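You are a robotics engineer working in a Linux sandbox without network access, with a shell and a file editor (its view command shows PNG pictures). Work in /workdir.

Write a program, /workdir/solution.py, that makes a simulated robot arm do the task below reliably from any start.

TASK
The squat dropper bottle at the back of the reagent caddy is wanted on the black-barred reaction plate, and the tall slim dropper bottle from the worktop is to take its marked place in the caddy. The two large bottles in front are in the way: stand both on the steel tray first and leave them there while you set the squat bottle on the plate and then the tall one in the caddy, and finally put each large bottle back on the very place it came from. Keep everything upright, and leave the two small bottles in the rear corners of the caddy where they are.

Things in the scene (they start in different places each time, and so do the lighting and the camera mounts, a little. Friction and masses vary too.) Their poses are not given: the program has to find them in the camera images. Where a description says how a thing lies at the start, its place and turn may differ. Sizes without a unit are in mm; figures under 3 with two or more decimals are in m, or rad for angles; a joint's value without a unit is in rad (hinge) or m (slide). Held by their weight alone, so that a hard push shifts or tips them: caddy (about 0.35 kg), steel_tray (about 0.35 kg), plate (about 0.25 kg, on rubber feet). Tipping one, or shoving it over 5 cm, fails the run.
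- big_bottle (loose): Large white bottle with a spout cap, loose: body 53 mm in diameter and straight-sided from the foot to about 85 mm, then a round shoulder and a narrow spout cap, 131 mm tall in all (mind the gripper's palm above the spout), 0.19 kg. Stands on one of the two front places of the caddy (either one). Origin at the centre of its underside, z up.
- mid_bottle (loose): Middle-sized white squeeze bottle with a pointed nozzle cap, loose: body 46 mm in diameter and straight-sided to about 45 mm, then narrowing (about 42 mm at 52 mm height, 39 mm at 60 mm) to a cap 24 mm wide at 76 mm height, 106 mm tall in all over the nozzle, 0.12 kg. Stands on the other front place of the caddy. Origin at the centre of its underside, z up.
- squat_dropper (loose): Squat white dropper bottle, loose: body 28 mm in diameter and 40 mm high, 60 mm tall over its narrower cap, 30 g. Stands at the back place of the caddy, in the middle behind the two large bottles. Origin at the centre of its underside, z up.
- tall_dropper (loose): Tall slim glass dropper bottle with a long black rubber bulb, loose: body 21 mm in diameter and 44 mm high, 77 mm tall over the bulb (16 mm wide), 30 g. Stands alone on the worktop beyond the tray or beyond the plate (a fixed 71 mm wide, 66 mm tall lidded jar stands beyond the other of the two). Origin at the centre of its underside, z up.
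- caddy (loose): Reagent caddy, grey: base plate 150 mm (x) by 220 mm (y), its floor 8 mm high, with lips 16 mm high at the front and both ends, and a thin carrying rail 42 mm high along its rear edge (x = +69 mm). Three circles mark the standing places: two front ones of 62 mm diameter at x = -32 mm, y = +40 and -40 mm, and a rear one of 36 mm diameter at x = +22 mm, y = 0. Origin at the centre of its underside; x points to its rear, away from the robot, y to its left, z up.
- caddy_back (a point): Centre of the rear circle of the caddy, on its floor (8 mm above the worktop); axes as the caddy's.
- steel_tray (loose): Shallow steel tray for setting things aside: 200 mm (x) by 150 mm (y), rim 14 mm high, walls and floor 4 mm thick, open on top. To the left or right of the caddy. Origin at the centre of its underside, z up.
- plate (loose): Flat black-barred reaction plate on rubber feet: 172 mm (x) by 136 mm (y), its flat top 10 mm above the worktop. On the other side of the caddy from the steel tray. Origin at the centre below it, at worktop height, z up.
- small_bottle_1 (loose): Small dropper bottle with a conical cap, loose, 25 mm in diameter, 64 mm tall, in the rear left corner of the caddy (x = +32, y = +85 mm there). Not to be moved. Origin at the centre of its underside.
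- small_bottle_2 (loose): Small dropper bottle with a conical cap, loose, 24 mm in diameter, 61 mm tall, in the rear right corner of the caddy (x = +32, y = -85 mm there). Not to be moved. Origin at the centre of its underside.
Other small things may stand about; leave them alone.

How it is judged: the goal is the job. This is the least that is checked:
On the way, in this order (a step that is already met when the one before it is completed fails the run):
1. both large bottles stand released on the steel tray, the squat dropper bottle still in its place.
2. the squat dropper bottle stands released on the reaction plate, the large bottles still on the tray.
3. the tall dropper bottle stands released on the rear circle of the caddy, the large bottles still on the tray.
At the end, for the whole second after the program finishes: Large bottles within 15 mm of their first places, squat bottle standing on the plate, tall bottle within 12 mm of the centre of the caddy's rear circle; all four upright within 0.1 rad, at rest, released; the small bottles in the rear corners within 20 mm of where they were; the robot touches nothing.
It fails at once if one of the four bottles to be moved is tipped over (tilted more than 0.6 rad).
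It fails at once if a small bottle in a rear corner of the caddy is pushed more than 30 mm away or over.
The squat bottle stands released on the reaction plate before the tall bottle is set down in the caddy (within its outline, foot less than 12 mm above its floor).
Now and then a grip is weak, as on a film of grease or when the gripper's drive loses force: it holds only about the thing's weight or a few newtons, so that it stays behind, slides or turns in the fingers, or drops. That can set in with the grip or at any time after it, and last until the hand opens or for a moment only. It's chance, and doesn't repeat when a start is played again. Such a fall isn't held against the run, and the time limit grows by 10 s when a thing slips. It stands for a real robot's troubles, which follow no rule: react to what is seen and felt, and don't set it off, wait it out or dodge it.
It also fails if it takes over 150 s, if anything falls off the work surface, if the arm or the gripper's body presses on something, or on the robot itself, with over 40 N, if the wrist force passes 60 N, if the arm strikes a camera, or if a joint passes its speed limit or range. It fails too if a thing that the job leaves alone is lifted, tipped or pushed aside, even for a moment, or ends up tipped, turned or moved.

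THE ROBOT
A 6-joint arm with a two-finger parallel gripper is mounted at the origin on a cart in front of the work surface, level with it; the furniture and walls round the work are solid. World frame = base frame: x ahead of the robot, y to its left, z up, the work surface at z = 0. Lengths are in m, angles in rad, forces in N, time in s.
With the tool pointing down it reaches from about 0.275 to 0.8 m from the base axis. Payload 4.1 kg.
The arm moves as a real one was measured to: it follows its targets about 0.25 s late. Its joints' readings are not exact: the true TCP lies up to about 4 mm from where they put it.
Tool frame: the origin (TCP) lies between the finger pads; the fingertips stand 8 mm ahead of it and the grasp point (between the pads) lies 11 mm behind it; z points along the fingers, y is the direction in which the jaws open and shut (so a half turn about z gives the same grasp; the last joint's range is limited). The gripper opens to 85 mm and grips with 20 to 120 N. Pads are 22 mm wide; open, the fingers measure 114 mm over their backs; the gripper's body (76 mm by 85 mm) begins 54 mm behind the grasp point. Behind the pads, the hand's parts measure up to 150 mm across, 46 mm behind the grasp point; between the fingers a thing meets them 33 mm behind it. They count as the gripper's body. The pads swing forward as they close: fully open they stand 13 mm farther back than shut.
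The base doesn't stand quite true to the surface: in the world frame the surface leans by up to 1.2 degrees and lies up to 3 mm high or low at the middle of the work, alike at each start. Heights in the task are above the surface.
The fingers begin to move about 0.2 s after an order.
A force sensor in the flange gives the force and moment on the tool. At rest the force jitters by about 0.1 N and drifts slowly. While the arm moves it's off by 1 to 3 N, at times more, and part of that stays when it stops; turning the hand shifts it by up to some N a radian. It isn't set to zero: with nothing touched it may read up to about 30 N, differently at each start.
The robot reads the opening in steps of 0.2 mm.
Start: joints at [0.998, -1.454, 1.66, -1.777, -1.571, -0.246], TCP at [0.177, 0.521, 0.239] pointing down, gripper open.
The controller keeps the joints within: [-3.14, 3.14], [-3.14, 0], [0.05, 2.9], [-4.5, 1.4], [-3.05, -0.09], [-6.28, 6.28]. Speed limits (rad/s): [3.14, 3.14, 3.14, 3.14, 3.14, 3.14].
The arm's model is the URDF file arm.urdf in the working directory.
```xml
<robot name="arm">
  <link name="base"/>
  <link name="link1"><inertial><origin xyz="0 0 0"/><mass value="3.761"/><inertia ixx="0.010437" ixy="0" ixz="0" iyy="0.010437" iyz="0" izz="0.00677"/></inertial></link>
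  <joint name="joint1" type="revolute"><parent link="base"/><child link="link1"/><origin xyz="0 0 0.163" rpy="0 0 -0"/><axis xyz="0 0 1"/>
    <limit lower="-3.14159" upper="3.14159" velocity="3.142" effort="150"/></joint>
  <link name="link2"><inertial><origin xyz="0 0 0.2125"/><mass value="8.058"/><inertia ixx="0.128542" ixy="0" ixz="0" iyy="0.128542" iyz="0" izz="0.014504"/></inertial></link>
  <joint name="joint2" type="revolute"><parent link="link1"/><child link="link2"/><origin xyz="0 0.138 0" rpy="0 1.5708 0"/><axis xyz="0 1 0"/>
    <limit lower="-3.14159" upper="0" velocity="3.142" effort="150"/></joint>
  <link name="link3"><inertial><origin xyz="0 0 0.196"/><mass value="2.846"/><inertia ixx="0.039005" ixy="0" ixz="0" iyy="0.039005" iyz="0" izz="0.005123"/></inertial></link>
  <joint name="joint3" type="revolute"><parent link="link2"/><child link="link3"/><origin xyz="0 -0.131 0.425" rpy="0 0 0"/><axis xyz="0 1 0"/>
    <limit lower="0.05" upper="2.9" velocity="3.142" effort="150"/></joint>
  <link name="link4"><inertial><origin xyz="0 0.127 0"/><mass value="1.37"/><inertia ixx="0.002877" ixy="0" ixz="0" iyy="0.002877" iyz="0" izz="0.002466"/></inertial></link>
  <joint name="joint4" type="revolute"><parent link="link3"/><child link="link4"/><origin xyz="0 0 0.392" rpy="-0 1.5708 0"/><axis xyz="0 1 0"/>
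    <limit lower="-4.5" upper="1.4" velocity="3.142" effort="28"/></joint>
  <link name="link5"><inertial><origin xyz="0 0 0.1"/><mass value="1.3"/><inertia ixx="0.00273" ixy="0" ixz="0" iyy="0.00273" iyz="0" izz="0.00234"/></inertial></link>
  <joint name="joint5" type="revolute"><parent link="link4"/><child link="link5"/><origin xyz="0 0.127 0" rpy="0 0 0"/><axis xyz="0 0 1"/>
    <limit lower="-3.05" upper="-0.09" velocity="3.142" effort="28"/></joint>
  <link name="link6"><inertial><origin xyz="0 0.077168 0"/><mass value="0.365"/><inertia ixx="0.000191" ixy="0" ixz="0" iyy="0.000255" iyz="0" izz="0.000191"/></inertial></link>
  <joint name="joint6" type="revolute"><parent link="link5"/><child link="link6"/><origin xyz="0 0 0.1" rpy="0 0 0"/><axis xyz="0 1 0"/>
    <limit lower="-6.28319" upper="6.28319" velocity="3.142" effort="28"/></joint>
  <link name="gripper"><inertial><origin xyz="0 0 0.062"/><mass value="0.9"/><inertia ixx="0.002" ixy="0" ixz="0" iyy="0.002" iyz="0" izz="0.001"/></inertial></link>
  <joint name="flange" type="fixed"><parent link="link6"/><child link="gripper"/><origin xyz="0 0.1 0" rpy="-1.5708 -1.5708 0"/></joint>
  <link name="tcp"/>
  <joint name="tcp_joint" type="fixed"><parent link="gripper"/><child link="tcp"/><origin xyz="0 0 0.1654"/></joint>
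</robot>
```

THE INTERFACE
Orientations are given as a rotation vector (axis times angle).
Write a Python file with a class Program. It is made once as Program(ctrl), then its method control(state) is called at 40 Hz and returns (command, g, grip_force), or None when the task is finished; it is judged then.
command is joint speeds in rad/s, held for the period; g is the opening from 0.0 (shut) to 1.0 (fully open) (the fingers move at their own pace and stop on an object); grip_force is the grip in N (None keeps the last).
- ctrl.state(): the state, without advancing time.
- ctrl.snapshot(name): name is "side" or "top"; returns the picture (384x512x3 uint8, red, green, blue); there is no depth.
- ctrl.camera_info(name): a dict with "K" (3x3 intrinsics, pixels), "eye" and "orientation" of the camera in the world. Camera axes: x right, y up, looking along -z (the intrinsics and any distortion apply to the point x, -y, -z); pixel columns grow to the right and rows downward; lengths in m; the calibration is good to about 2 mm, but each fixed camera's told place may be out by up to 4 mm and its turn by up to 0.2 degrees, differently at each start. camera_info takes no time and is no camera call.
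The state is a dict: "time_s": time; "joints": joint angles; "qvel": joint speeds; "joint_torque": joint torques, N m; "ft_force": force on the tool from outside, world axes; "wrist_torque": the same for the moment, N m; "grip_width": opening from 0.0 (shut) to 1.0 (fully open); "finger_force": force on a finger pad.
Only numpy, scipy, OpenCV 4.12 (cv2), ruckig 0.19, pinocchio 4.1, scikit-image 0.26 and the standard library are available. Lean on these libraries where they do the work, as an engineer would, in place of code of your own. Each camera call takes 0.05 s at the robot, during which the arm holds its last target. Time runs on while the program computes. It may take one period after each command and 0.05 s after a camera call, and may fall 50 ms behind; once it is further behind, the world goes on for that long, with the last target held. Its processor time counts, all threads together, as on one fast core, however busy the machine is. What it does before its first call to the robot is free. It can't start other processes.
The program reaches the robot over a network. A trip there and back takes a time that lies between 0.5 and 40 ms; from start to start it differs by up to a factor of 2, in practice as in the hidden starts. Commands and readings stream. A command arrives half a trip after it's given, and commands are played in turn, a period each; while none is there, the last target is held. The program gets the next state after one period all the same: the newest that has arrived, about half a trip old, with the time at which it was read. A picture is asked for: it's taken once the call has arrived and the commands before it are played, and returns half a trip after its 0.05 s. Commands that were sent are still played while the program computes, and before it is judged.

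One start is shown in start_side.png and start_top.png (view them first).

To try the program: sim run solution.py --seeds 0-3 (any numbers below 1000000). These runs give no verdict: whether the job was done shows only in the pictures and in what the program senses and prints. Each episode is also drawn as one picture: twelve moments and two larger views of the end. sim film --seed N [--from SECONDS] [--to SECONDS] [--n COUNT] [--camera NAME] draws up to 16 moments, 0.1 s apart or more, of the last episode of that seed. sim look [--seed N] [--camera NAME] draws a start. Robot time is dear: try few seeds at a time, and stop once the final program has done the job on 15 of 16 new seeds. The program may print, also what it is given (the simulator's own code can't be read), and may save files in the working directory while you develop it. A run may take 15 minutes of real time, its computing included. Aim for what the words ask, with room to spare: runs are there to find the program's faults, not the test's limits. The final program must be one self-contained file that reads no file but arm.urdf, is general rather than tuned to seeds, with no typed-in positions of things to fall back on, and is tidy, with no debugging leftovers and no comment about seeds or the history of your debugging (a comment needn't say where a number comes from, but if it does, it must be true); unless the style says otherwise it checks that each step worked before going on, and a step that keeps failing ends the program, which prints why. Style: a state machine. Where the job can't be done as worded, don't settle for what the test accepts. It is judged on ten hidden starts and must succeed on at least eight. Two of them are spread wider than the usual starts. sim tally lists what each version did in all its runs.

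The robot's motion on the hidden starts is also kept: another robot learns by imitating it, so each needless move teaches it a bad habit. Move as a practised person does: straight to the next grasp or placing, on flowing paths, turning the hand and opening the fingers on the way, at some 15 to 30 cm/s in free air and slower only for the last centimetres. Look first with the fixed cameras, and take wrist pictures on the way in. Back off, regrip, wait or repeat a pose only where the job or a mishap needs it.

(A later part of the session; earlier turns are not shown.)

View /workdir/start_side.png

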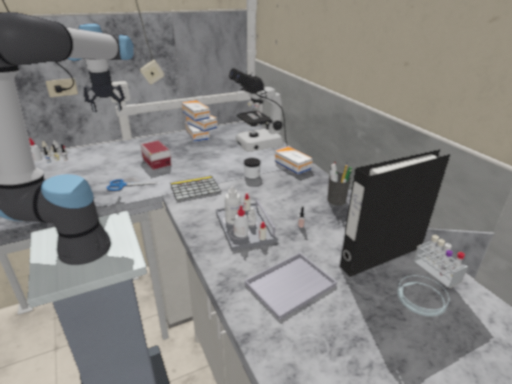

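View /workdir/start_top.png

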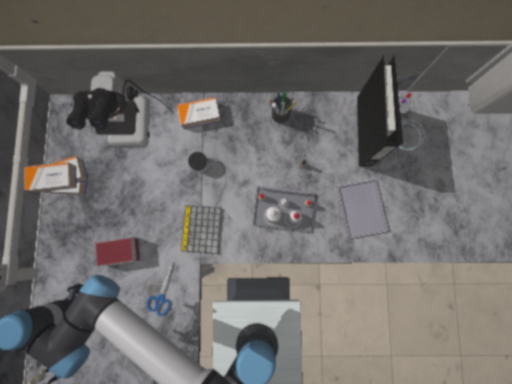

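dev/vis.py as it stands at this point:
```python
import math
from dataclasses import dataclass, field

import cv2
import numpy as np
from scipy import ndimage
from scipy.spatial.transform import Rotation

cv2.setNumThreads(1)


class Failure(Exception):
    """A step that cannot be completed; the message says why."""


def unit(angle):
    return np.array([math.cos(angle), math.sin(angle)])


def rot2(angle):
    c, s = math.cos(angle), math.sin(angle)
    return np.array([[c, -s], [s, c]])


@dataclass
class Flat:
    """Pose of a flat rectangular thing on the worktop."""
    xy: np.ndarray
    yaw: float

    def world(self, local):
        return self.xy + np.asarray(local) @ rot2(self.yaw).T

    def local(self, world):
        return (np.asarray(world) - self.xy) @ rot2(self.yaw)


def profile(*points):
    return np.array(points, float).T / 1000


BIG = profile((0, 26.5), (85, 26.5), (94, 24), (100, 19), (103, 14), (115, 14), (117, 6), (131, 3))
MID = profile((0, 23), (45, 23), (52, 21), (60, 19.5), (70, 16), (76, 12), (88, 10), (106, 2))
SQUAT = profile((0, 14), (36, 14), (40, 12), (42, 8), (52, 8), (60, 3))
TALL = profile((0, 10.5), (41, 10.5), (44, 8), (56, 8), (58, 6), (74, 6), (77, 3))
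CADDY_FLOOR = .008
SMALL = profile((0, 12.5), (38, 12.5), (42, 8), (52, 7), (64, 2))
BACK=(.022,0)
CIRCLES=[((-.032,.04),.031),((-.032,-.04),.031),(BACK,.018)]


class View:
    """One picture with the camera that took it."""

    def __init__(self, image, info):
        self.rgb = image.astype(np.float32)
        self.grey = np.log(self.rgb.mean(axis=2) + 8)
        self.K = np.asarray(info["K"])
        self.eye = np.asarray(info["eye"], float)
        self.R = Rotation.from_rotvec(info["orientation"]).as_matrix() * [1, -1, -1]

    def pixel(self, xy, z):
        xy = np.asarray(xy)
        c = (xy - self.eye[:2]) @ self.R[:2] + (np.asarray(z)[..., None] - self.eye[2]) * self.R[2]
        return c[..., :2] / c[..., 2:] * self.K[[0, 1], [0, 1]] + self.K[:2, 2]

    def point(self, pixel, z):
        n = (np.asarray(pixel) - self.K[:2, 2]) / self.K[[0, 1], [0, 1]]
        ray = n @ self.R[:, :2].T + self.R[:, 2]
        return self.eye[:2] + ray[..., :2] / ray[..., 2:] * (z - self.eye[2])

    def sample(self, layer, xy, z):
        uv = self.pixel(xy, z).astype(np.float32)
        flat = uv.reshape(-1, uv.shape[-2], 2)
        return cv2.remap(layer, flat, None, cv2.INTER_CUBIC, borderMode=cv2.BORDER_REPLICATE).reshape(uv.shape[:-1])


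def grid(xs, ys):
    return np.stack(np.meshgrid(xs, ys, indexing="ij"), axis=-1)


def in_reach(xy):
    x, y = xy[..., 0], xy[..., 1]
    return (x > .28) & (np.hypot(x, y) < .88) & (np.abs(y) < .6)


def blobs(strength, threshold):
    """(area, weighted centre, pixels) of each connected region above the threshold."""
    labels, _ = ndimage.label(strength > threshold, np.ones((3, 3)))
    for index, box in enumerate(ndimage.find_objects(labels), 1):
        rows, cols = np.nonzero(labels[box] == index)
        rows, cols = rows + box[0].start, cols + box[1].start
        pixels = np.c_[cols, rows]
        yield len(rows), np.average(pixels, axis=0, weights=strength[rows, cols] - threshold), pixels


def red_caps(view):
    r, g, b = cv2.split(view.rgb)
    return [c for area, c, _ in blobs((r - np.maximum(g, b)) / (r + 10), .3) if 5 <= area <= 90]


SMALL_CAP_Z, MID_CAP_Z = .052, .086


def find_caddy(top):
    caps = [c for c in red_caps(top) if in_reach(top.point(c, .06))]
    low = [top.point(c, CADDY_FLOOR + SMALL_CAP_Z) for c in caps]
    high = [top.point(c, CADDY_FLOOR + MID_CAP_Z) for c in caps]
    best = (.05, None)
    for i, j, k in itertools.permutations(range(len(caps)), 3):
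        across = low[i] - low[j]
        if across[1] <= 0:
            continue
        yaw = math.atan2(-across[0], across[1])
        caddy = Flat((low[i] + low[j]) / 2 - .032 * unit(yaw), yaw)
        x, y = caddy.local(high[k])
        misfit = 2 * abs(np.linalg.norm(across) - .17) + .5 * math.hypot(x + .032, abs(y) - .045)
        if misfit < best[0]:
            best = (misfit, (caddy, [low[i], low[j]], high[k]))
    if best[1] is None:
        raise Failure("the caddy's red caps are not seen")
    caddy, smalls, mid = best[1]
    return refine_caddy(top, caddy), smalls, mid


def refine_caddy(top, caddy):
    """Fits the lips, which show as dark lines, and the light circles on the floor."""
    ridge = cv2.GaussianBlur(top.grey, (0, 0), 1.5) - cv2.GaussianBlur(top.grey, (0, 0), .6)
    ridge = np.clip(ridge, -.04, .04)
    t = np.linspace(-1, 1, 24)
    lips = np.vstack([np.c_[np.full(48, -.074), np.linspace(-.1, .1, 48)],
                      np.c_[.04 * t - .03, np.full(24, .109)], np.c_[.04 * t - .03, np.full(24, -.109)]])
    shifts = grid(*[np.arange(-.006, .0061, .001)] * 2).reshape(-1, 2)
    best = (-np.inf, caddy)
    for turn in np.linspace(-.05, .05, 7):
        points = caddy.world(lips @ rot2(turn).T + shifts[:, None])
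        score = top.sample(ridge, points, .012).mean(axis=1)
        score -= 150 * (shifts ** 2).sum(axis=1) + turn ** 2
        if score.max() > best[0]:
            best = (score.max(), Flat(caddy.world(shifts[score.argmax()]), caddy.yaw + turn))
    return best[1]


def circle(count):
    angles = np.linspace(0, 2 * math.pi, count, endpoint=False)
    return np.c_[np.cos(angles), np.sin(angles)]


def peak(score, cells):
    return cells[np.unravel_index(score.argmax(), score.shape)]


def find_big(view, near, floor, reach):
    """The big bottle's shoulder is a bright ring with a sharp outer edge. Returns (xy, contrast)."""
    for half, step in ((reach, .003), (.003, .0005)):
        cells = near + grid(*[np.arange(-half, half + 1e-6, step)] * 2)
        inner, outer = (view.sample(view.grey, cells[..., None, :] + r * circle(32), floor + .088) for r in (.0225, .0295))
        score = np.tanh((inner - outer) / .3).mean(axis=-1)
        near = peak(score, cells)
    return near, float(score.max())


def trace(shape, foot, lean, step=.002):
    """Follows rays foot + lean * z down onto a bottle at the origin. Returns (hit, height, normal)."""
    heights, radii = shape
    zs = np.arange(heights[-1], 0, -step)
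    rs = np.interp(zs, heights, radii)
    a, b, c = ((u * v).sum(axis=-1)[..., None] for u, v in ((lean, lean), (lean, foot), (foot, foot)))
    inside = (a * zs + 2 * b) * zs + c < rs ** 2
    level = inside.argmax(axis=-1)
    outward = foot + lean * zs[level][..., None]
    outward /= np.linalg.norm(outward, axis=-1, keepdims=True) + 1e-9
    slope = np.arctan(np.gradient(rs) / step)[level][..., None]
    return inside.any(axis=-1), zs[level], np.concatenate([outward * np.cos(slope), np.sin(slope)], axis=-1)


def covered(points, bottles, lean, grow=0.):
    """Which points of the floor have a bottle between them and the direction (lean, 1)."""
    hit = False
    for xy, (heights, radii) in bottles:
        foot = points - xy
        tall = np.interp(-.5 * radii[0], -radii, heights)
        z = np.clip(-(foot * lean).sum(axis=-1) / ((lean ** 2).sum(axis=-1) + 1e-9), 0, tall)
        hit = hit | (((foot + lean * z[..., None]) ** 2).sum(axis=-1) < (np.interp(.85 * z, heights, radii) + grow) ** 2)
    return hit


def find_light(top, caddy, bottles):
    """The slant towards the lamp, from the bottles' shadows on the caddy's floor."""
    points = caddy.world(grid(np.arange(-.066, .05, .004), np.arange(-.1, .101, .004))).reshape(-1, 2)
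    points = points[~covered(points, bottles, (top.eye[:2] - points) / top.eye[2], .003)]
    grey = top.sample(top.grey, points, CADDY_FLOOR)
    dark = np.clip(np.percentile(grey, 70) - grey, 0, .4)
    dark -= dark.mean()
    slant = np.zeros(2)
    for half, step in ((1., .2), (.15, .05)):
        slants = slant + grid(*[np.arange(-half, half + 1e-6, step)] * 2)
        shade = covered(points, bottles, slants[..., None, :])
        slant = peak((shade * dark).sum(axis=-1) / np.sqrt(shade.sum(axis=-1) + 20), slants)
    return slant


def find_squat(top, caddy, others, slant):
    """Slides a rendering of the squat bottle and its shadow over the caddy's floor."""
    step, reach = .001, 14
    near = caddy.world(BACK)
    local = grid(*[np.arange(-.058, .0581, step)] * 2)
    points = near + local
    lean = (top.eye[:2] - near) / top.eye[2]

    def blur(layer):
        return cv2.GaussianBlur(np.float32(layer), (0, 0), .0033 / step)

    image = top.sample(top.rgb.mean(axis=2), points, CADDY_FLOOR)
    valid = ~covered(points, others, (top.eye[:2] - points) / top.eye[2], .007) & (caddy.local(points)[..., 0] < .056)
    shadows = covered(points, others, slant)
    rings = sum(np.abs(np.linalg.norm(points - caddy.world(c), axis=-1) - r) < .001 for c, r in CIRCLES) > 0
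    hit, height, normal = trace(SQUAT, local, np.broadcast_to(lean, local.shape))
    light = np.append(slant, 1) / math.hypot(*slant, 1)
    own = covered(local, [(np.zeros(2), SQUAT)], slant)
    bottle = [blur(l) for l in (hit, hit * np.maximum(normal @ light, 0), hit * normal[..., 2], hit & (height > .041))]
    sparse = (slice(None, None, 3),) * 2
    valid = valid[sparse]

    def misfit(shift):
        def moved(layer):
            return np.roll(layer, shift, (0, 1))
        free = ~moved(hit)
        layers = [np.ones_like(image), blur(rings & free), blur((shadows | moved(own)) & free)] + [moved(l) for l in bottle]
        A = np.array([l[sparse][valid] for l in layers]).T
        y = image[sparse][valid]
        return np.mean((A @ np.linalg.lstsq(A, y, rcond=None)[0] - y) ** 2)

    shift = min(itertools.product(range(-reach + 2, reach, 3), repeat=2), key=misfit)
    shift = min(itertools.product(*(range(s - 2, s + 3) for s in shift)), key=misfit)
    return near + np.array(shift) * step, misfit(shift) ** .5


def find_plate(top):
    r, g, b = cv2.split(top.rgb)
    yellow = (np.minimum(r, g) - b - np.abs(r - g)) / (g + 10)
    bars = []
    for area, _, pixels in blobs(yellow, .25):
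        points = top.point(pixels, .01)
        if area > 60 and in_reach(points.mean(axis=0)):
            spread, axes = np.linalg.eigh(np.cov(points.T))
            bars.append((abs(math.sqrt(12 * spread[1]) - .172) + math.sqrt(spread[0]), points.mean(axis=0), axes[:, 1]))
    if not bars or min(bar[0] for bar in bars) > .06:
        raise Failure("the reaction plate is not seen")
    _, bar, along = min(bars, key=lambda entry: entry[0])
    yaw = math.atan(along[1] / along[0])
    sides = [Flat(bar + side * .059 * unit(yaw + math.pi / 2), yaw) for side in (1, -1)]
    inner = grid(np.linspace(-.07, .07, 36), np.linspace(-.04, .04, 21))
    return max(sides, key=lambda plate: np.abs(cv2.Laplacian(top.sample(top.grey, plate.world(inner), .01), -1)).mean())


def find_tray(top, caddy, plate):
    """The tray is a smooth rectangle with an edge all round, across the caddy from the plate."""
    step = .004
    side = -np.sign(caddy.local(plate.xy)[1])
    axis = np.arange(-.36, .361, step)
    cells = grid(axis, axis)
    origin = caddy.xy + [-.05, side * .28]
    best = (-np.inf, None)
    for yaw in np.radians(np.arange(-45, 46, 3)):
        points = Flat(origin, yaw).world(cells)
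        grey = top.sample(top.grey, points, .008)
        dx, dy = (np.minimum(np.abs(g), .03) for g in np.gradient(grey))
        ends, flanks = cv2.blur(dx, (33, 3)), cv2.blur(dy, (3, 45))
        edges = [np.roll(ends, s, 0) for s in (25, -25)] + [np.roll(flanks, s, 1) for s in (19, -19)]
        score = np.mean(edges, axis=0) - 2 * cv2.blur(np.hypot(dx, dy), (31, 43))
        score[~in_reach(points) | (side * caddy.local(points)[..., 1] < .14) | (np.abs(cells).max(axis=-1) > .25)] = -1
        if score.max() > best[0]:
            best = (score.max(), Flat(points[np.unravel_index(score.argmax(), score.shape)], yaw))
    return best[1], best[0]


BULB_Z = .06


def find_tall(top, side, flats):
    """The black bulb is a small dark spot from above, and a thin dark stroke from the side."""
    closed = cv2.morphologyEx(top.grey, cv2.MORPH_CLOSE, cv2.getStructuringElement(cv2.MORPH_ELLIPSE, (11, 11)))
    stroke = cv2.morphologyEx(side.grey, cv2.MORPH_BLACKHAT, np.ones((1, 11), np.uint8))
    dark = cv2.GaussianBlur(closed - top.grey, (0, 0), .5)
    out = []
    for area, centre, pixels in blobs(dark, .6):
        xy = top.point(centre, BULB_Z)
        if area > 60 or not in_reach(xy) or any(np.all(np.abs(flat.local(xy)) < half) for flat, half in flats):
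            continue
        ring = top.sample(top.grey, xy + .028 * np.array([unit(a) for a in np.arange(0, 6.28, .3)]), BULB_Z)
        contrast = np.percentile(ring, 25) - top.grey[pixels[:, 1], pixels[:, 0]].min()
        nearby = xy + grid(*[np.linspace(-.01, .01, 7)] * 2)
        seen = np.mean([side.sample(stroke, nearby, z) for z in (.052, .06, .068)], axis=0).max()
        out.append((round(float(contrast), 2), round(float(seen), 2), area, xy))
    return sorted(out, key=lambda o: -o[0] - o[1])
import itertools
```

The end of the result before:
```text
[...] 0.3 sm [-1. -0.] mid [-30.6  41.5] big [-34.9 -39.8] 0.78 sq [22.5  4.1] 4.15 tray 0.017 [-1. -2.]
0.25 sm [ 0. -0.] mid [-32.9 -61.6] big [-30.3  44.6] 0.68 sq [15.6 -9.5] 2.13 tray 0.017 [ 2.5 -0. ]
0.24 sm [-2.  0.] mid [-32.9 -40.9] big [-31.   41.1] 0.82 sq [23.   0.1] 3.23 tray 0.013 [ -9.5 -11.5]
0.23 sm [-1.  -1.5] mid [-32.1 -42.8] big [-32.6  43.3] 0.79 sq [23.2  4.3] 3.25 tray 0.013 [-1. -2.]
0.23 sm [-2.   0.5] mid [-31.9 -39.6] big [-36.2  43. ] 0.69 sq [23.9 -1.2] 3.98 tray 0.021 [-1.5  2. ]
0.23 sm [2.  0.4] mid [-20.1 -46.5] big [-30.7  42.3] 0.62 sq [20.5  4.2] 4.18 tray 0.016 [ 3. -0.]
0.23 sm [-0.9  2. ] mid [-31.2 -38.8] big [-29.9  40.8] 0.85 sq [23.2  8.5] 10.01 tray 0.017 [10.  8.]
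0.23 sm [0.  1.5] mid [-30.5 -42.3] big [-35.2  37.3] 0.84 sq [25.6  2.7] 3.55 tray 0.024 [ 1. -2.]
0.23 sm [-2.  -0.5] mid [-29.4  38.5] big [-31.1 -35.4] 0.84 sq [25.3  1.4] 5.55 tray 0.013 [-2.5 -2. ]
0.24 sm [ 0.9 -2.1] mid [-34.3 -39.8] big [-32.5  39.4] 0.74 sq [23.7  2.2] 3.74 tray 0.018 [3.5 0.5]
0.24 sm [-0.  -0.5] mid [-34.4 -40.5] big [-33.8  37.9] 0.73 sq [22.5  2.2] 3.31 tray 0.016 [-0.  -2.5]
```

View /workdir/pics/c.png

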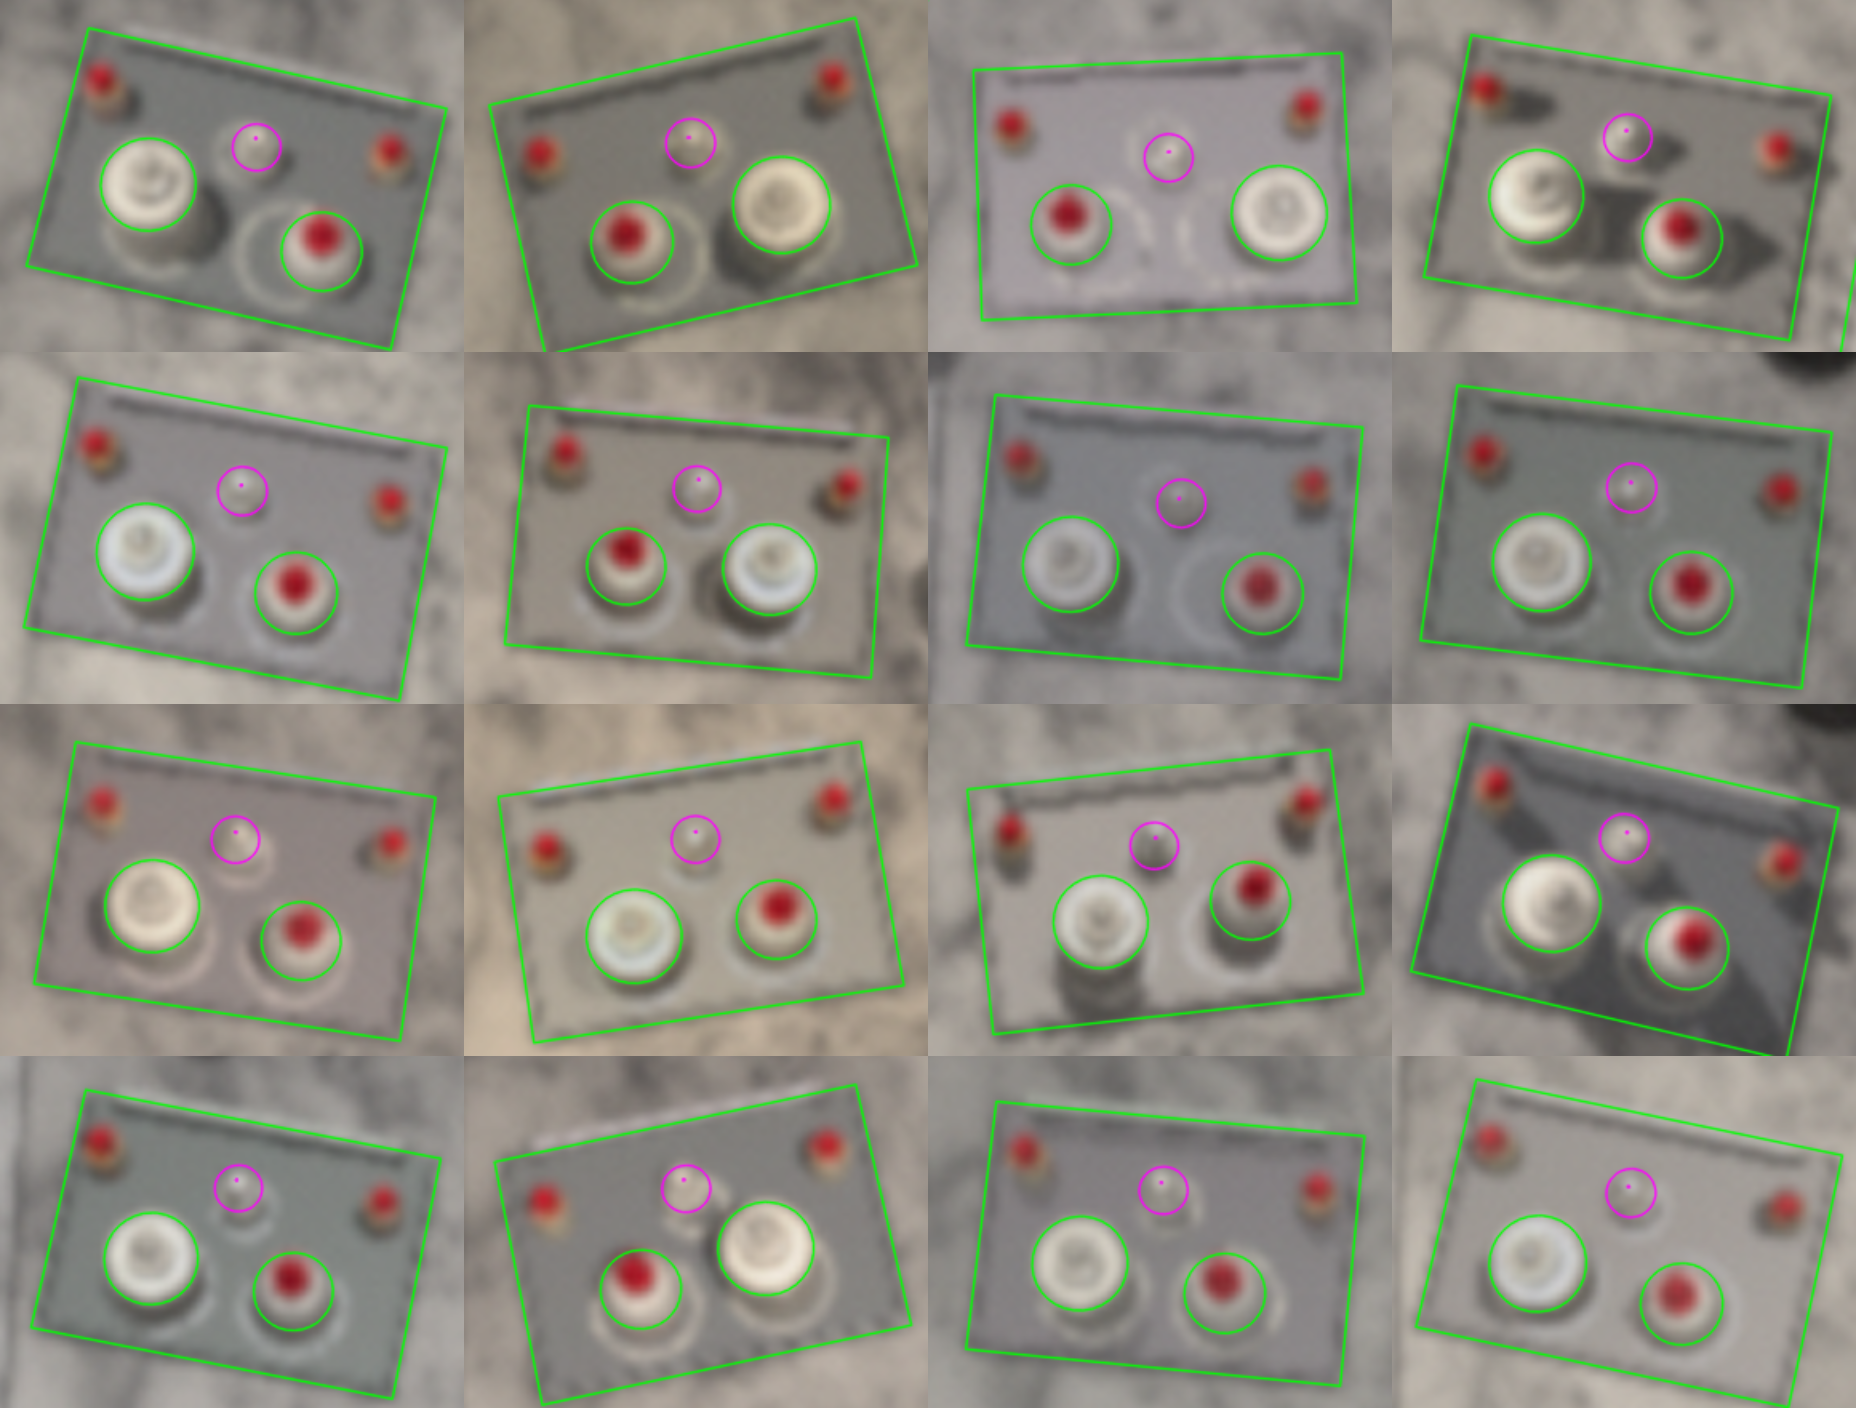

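```bash
cd /workdir/dev; python3 - <<'E'
s=open('vis.py').read()
s=s.replace("import itertools\n","")
s=s.replace("import math\n","import itertools\nimport math\nfrom collections import deque\nfrom enum import Enum, auto\n").replace("import numpy as np\n","import numpy as np\nimport pinocchio as pin\nimport ruckig\n")
s=s.replace("slant = peak((shade * dark).sum(axis=-1) / np.sqrt(shade.sum(axis=-1) + 20), slants)","slant = peak((shade * dark).sum(axis=-1) / np.sqrt(shade.sum(axis=-1) + 20) - .2 * (slants ** 2).sum(axis=-1), slants)")
s+='''

def find_dark_things(top):
    """Discs (x, y, radius, height) for the jar and along the foot of large black things."""
    level = np.median(top.grey[top.grey.shape[0] // 3:2 * top.grey.shape[0] // 3])
    dark = cv2.morphologyEx(level - top.grey, cv2.MORPH_OPEN, np.ones((7, 7), np.uint8))
    discs = []
    for area, centre, pixels in blobs(dark, .75):
        xy = top.point(centre, .066)
        radius = np.linalg.norm(top.point(pixels, .066) - xy, axis=1).max()
        if radius < .046 and in_reach(xy):
            discs.append([*xy, .036, .066])
    for area, centre, pixels in blobs(dark, 1.3):
        if area > 600:
            outline = cv2.convexHull(pixels.astype(np.int32))[:, 0]
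            foot = top.point(np.vstack([np.linspace(a, b, 1 + int(np.linalg.norm(b - a) / 4))
                                        for a, b in zip(outline, np.roll(outline, 1, axis=0))]), 0)
            discs += [[*xy, .006, .35] for xy in foot if in_reach(xy) and xy[0] > .5]
    return np.array(discs).reshape(-1, 4)
'''
open('vis.py','w').write(s)
E
cat > mot.py <<'E'


# ---------------------------------------------------------------- arm and paths

DT = .025
LEAD = .12
GRASP_POINT = .011
FULL_OPENING = .085
GRIP_FORCE = 30.
TOUCH_SPEED = .02


class Arm:
    """Kinematics. A pose is (x, y, z, yaw): the grasp point, tool pointing down, jaws along yaw."""

    def __init__(self):
        self.model = pin.buildModelFromUrdf("/workdir/arm.urdf")
        self.data = self.model.createData()
        self.tcp = self.model.getFrameId("tcp")

    def frame(self, q):
        pin.framesForwardKinematics(self.model, self.data, q)
        return self.data.oMf[self.tcp]

    def pose(self, q):
        frame = self.frame(q)
        R = frame.rotation
        return np.append(frame.translation - GRASP_POINT * R[:, 2], math.atan2(R[1, 1], R[0, 1]))

    def solve(self, pose, q, rounds=3):
        c, s = unit(pose[3])
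        R = np.array([[-s, c, 0], [c, s, 0], [0, 0, -1.]])
        for _ in range(rounds):
            frame = self.frame(q)
            error = np.append(pose[:3] + GRASP_POINT * R[:, 2] - frame.translation, pin.log3(R @ frame.rotation.T))
            J = pin.computeFrameJacobian(self.model, self.data, q, self.tcp, pin.LOCAL_WORLD_ALIGNED)
            q = q + np.clip(np.linalg.solve(J.T @ J + 1e-6 * np.eye(6), J.T @ error), -.4, .4)
        return q

    def hides(self, q, eye, point):
        """Whether the arm stands between a camera and a point."""
        tcp = self.frame(q).translation
        joints = [placement.translation for placement in self.data.oMi][1:]
        elbow = joints[2] + joints[1] - joints[0]
        links = [(joints[1], elbow, .085), (elbow, joints[2], .085), (joints[2], joints[3], .075),
                 (joints[3], joints[4], .075), (joints[4], joints[5], .07), (joints[5], tcp, .075)]
        sight = (eye - point) / np.linalg.norm(eye - point)
        for a, b, radius in links:
            offset = np.linspace(a, b, 12) - point
            along = np.maximum(offset @ sight, 0)
            if np.linalg.norm(offset - along[:, None] * sight, axis=1).min() < radius + .015:
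                return True
        return False


def ramp(distance, speed, acceleration, end_speed=0., duration=None):
    """A jerk-limited move over a distance, sampled once a period."""
    if distance < 1e-4:
        return np.array([distance])
    request, result = ruckig.InputParameter(1), ruckig.Trajectory(1)
    request.target_position, request.target_velocity = [distance], [end_speed]
    request.max_velocity, request.max_acceleration, request.max_jerk = [speed], [acceleration], [6 * acceleration]
    request.minimum_duration = duration
    ruckig.Ruckig(1).calculate(request, result)
    return np.array([result.at_time(t)[0][0] for t in np.arange(0, result.duration + DT, DT)])


def hand_boxes(narrow, wide):
    """The hand as boxes (half thickness, inner and outer half width, underside above the grasp point)."""
    return np.array([[.012, narrow / 2, wide / 2 + .015, -.019],
                     [.016, narrow / 2, wide / 2 + .027, .008],
                     [.020, narrow / 2, .064 + .13 * wide, .030],
                     [.038, 0, .043, .054]])


def gaps(poses, discs, boxes, load):
    """For each pose, part and disc: the gap seen from above, and the height of the hand at which they pass."""
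    offset = discs[:, :2] - poses[:, None, :2]
    c, s = np.cos(poses[:, 3:]), np.sin(poses[:, 3:])
    along = np.abs(offset[..., 0] * c + offset[..., 1] * s)
    across = np.abs(offset[..., 1] * c - offset[..., 0] * s)
    gap = [np.hypot(np.maximum(across - half, 0), np.maximum(np.maximum(inner - along, along - outer), 0))
           for half, inner, outer, _ in boxes]
    undersides = list(boxes[:, 3])
    if load:
        gap.append(np.hypot(along, across) - load.radius)
        undersides.append(-load.grasp_height)
    return np.array(gap) - discs[:, 2], (discs[:, 3] - np.array(undersides)[:, None])[:, None]


def clearance(poses, discs, opening, load=None):
    gap, height = gaps(poses, discs, hand_boxes(0, opening), load)
    return np.maximum(gap, poses[:, 2:3] - height).min(axis=(0, 2))


def plan_path(start, goal, discs, openings, load=None, end_speed=0.):
    """Rise, cross and descend, overlapped as far as the things around allow. Returns poses and progress."""
    length, turn = np.linalg.norm(goal[:2] - start[:2]), abs(goal[3] - start[3])
    span = max(length, .15 * turn, 1e-3)
    progress = ramp(span, .27, .9) / span
    poses = start + progress[:, None] * (goal - start)
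    away = np.minimum(progress, 1 - progress) * max(length, .03 * turn)

    need = np.full(len(poses), -np.inf)
    parts = [(progress < .25, openings[:1]), (progress > .9, openings[1:]), ((progress >= .25) & (progress <= .9), openings)]
    for part, widths in parts:
        gap, height = gaps(poses[part], discs, hand_boxes(min(widths), max(widths)), load)
        margin = np.minimum(.008 + .5 * away[part], .022)[:, None]
        need[part] = np.where(gap < margin, height + np.minimum(2 * away[part], .02)[:, None], -np.inf).max(axis=(0, 2))
    lowest = load.grasp_height + .045 if load else .019 + .09
    ground = np.where(progress < .5, start[2], goal[2]) + (5 if load else 1.5) * away
    need = np.maximum(need, np.minimum(ground, lowest))
    need[away < .0015] = -np.inf

    top = max(need.max(), start[2], goal[2]) + (.005 if need.max() > start[2] else 0)
    rise = start[2] + ramp(top - start[2], .25, 1.2)
    fall = ramp(top - goal[2], .22, .8, end_speed)
    ticks = np.arange(len(poses))

    def at(samples, index):
        return samples[np.clip(index, 0, len(samples) - 1)]

    delay = next(d for d in itertools.count() if np.all(at(rise, ticks + d) >= need - 1e-6))
    first = max(delay + len(poses) + 3 - len(fall), 0)
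    descent = next(d for d in itertools.count(first)
                   if np.all(at(rise, ticks + delay) - at(fall, ticks + delay - d) >= need - 1e-6))
    ticks = np.arange(max(descent + len(fall), delay + len(poses), len(rise)))
    path = at(poses, ticks - delay)
    path[:, 2] = at(rise, ticks) - at(fall, ticks - descent)
    return path, at(progress, ticks - delay)


# ---------------------------------------------------------------- the job

@dataclass(eq=False)
class Bottle:
    name: str
    shape: np.ndarray
    grasp_height: float
    xy: np.ndarray = None
    foot: float = 0.

    @property
    def radius(self):
        return self.shape[1, 0]

    @property
    def opening(self):
        return min(2 * self.radius + .032, FULL_OPENING)


def bottle_discs(shape, xy, foot):
    heights, radii = shape
    return [[*xy, r, foot + h] for r, h in zip(radii[:-1], heights[1:])]


@dataclass
class Transfer:
    bottle: Bottle
    xy: np.ndarray
    floor: float


class State(Enum):
    SURVEY = auto()
    REACH = auto()
    GRASP = auto()
    CARRY = auto()
    RELEASE = auto()
    WITHDRAW = auto()
    DONE = auto()


class Program:
    def __init__(self, ctrl):
        self.ctrl = ctrl
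        self.arm = Arm()
        self.big = Bottle("big bottle", BIG, .086)
        self.mid = Bottle("mid bottle", MID, .062)
        self.squat = Bottle("squat dropper", SQUAT, .033)
        self.tall = Bottle("tall dropper", TALL, .044)
        self.bottles = [self.big, self.mid, self.squat, self.tall]
        self.bias = np.zeros(2)
        self.opening = FULL_OPENING
        self.forces = deque(maxlen=12)
        self.state = None
        self.machine = self.run()

    def control(self, state):
        self.state = state
        self.forces.append(np.array(state["ft_force"]))
        speeds = next(self.machine, None)
        return None if speeds is None else (speeds, self.opening / FULL_OPENING, GRIP_FORCE)

    def run(self):
        self.q = np.array(self.state["joints"])
        self.q_sent = self.q.copy()
        self.pose = self.arm.pose(self.q)
        state = State.SURVEY
        try:
            while state is not State.DONE:
                self.phase = state.name
                state = yield from getattr(self, state.name.lower())()
        except Failure as failure:
            print("Stopped:", failure)

    @property
    def width(self):
        return self.state["grip_width"] * FULL_OPENING

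    def look(self, name):
        return View(self.ctrl.snapshot(name), self.ctrl.camera_info(name))

    def step(self, pose):
        q = self.arm.solve(pose, self.q)
        target = q + LEAD * (q - self.q) / DT
        speeds = np.clip((target - self.q_sent) / DT, -2.8, 2.8)
        self.pose, self.q, self.q_sent = np.array(pose), q, self.q_sent + speeds * DT
        return speeds

    def hold(self, seconds):
        for _ in range(round(seconds / DT)):
            yield self.step(self.pose)

    def discs(self, without=None):
        rows = [d for b in self.bottles if b is not without for d in bottle_discs(b.shape, b.xy, b.foot)]
        return np.vstack([rows, self.fixtures]) - [*self.bias, 0, 0]

    def hand_pose(self, bottle, xy, floor, load=None):
        yaws = self.pose[3] + np.radians(np.arange(-90, 91, 5))
        poses = np.array([[*(xy - self.bias), floor + bottle.grasp_height, yaw] for yaw in yaws])
        room = np.minimum(clearance(poses, self.discs(bottle), bottle.opening), .022)
        print(bottle.name, room.max())
        return poses[np.argmax(room - .003 * np.abs(yaws - self.pose[3]))]

    def survey(self):
        top, side = self.look("top"), self.look("side")
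        caddy, smalls, self.mid.xy = find_caddy(top)
        other_front = caddy.world([-.032, -.048 * np.sign(caddy.local(self.mid.xy)[1])])
        self.big.xy, _ = find_big(top, other_front, CADDY_FLOOR, .03)
        others = [(self.big.xy, BIG), (self.mid.xy, MID)] + [(xy, SMALL) for xy in smalls]
        slant = find_light(top, caddy, others + [(caddy.world(BACK), SQUAT)])
        self.squat.xy, _ = find_squat(top, caddy, others, slant)
        plate = find_plate(top)
        tray, _ = find_tray(top, caddy, plate)
        self.tall.xy = find_tall(top, side, [(caddy, (.085, .115)), (plate, (.09, .07))])[0][3]
        self.big.foot = self.mid.foot = self.squat.foot = CADDY_FLOOR
        rail = [[*caddy.world([.069, y]), .005, .042] for y in np.linspace(-.1, .1, 21)]
        self.fixtures = np.vstack([rail, find_dark_things(top)] + [bottle_discs(SMALL, xy, CADDY_FLOOR) for xy in smalls])
        self.caddy, self.tray, self.plate = caddy, tray, plate
        near, far = sorted([self.big, self.mid], key=lambda b: np.linalg.norm(b.xy - tray.xy))
        inward = np.sign(tray.local(caddy.xy)[1])
        self.transfers = deque([
            Transfer(near, tray.world([-.05, -.015 * inward]), .004), Transfer(far, tray.world([.04, .02 * inward]), .004),
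            Transfer(self.squat, plate.xy, .01), Transfer(self.tall, caddy.world(BACK), CADDY_FLOOR),
            Transfer(far, far.xy, CADDY_FLOOR), Transfer(near, near.xy, CADDY_FLOOR)])
        yield from ()
        return State.REACH

    def reach(self):
        bottle = self.transfers[0].bottle
        goal = self.hand_pose(bottle, bottle.xy, bottle.foot)
        path, progress = plan_path(self.pose, goal, self.discs(), (self.opening, bottle.opening))
        for pose, done in zip(path, progress):
            if done > .25:
                self.opening = bottle.opening
            yield self.step(pose)
        return State.GRASP

    def grasp(self):
        self.opening = 0.
        yield from self.hold(.2)
        self.look("top"), self.look("side")
        yield from self.hold(.3)
        return State.CARRY

    def carry(self):
        transfer = self.transfers[0]
        bottle = transfer.bottle
        goal = self.hand_pose(bottle, transfer.xy, transfer.floor, bottle)
        path, _ = plan_path(self.pose, goal + [0, 0, .006, 0], self.discs(bottle), (2 * bottle.radius,) * 2, bottle, TOUCH_SPEED)
        for pose in path:
            yield self.step(pose)
        self.phase = "TOUCH"
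        while self.forces[-1][2] - self.forces[-8][2] < 3 and self.pose[2] > goal[2] - .012:
            yield self.step(self.pose - [0, 0, TOUCH_SPEED * DT, 0])
        z = self.arm.pose(self.state["joints"])[2]
        print(bottle.name, "touch", round(1e3 * (z - goal[2]), 1), "width", round(self.width * 1e3, 1))
        self.pose[2] = z
        self.q = self.arm.solve(self.pose, self.q)
        bottle.xy, bottle.foot = transfer.xy, transfer.floor + np.clip(z - goal[2], -.004, .004)
        return State.RELEASE

    def release(self):
        self.opening = self.transfers.popleft().bottle.opening
        yield from self.hold(.2)
        self.look("top"), self.look("side")
        yield from self.hold(.1)
        return State.REACH if self.transfers else State.WITHDRAW

    def withdraw(self):
        path, _ = plan_path(self.pose, np.array([.4, -.1, .22, self.pose[3]]), self.discs(), (self.opening,) * 2)
        for pose in path:
            yield self.step(pose)
        yield from self.hold(.2)
        self.look("top"), self.look("side")
        return State.DONE
E
cat > logger.py <<'E'


import pickle, time, os
_Base = Program
class Program(_Base):
    def __init__(s, ctrl):
        super().__init__(ctrl); s.log=[]; s.pics=[]
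    def look(s, name):
        v=super().look(name)
        s.pics.append(dict(name=name,img=v.rgb.astype('u1'),info=s.ctrl.camera_info(name),t=s.state['time_s'],q=s.state['joints'],phase=s._ph(),
             bottles={b.name:(None if b.xy is None else np.array(b.xy),b.foot) for b in s.bottles}))
        return v
    def _ph(s):
        p=getattr(s,'phase',''); return getattr(p,'name',p)
    def control(s, st):
        r=super().control(st)
        s.log.append(dict(st=st,phase=s._ph(),pose=np.array(s.pose),act=s.arm.pose(st['joints']),g=s.opening,n=len(getattr(s,'transfers',[])),v=None if r is None else r[0]))
        if r is None:
            f='/workdir/data/r_%d.pkl'%(time.time()*1000); print(f,'t',st['time_s'],'bias',(s.bias*1e3).round(1))
            pickle.dump(dict(log=s.log,pics=s.pics),open(f,'wb'))
        return r
E
cat vis.py mot.py logger.py > run.py; cd ..; sim run dev/run.py --seeds 0-1
```

```text
seed 0: ran (38.71 s, 0.34 s of it while the program computed)
  peaks (forces smoothed over 0.04 s; joint_speed as a share of its limit): {'wrist_N': 21.57, 'joint_speed': 0.47}
  printed:
    mid bottle 0.015581925553333917
    mid bottle 0.022
    mid bottle touch -2.0 width 42.0
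    big bottle 0.022
    big bottle 0.022
    big bottle touch -2.3 width 51.2
    squat dropper 0.011000000000000003
    squat dropper 0.022
    squat dropper touch 1.7 width 26.4
    tall dropper 0.022
    tall dropper 0.010972222934595457
    tall dropper touch -1.2 width 18.6
    big bottle 0.022
    big bottle 0.022
    big bottle touch 0.5 width 51.1
    mid bottle 0.022
    mid bottle 0.016181182453919363
    mid bottle touch 0.7 width 41.2
    /workdir/data/r_1799215057741.pkl t 37.25 bias [0. 0.]
seed 1: ran (39.33 s, 0.28 s of it while the program computed)
  peaks (forces smoothed over 0.04 s; joint_speed as a share of its limit): {'wrist_N': 31.13, 'joint_speed': 0.58}
  printed:
    big bottle 0.022
    big bottle 0.022
    big bottle touch -2.0 width 50.9
    mid bottle 0.022
    mid bottle 0.022
    mid bottle touch -1.6 width 41.9
    squat dropper 0.008020103804472732
    squat dropper 0.022
    squat dropper touch 6.6 width 25.9
    tall dropper 0.022
    tall dropper 0.009999999999999988
    tall dropper touch 2.4 width 18.2
    mid bottle 0.022
    mid bottle 0.022
    mid bottle touch 0.9 width 41.7
    big bottle 0.022
    big bottle 0.021478003631029256
    big bottle touch 0.5 width 51.2
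    /workdir/data/r_1799215058903.pkl t 37.8583 bias [0. 0.]
seed 0 drawn, picture: /workdir/pics/film_21_0.png
seed 1 drawn, picture: /workdir/pics/film_21_1.png
2 run
```

View /workdir/pics/film_21_0.png

```bash
cd /workdir/dev; cat > plot.py <<'E'
import sys,pickle,numpy as np,cv2
def plot(f,t0=0,t1=1e9,out='p'):
    L=[l for l in pickle.load(open(f,'rb'))['log'] if t0<=l['st']['time_s']<=t1]
    t=np.array([l['st']['time_s'] for l in L]);A=np.array([l['act'] for l in L]);P=np.array([l['pose'] for l in L])
    F=np.array([l['st']['ft_force'] for l in L]);F-=F[0]
    sp=np.r_[0,np.linalg.norm(np.diff(A[:,:3],axis=0),axis=1)/np.maximum(np.diff(t),.025)]
    rows=[('z',[A[:,2]*1e3,P[:,2]*1e3]),('speed',[sp]),('yaw',[np.degrees(P[:,3])]),('Fz',[F[:,2]]),('Fxy',[F[:,0],F[:,1]]),('width/ff',[np.array([l['st']['grip_width']*85 for l in L]),np.array([l['st']['finger_force'] for l in L])])]
    W,H=1900,190;I=np.full((H*len(rows),W,3),255,'u1');X=(t-t[0])/(t[-1]-t[0])*(W-1)
    for s in range(int(t[0])+1,int(t[-1])+1):
        x=int((s-t[0])/(t[-1]-t[0])*W);cv2.line(I,(x,0),(x,9999),(230,230,230));cv2.putText(I,str(s),(x,I.shape[0]-3),0,.4,0)
    for i,(n,ys) in enumerate(rows):
        lo,hi=min(y.min() for y in ys),max(y.max() for y in ys)
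        for y,c in zip(ys,[(200,0,0),(0,0,220)]): cv2.polylines(I,[np.int32(np.c_[X,(i+1)*H-5-(y-lo)/(hi-lo+1e-9)*(H-20)])],False,c,1,cv2.LINE_AA)
        cv2.putText(I,'%s %.2f..%.2f'%(n,lo,hi),(3,i*H+14),0,.5,0);cv2.line(I,(0,i*H),(W,i*H),0)
    cv2.imwrite('/workdir/pics/%s.png'%out,I)
if __name__=='__main__': plot(sys.argv[1],*map(float,sys.argv[2:4]))
E
python3 plot.py ../data/r_1799215058903.pkl
```

View /workdir/pics/p.png

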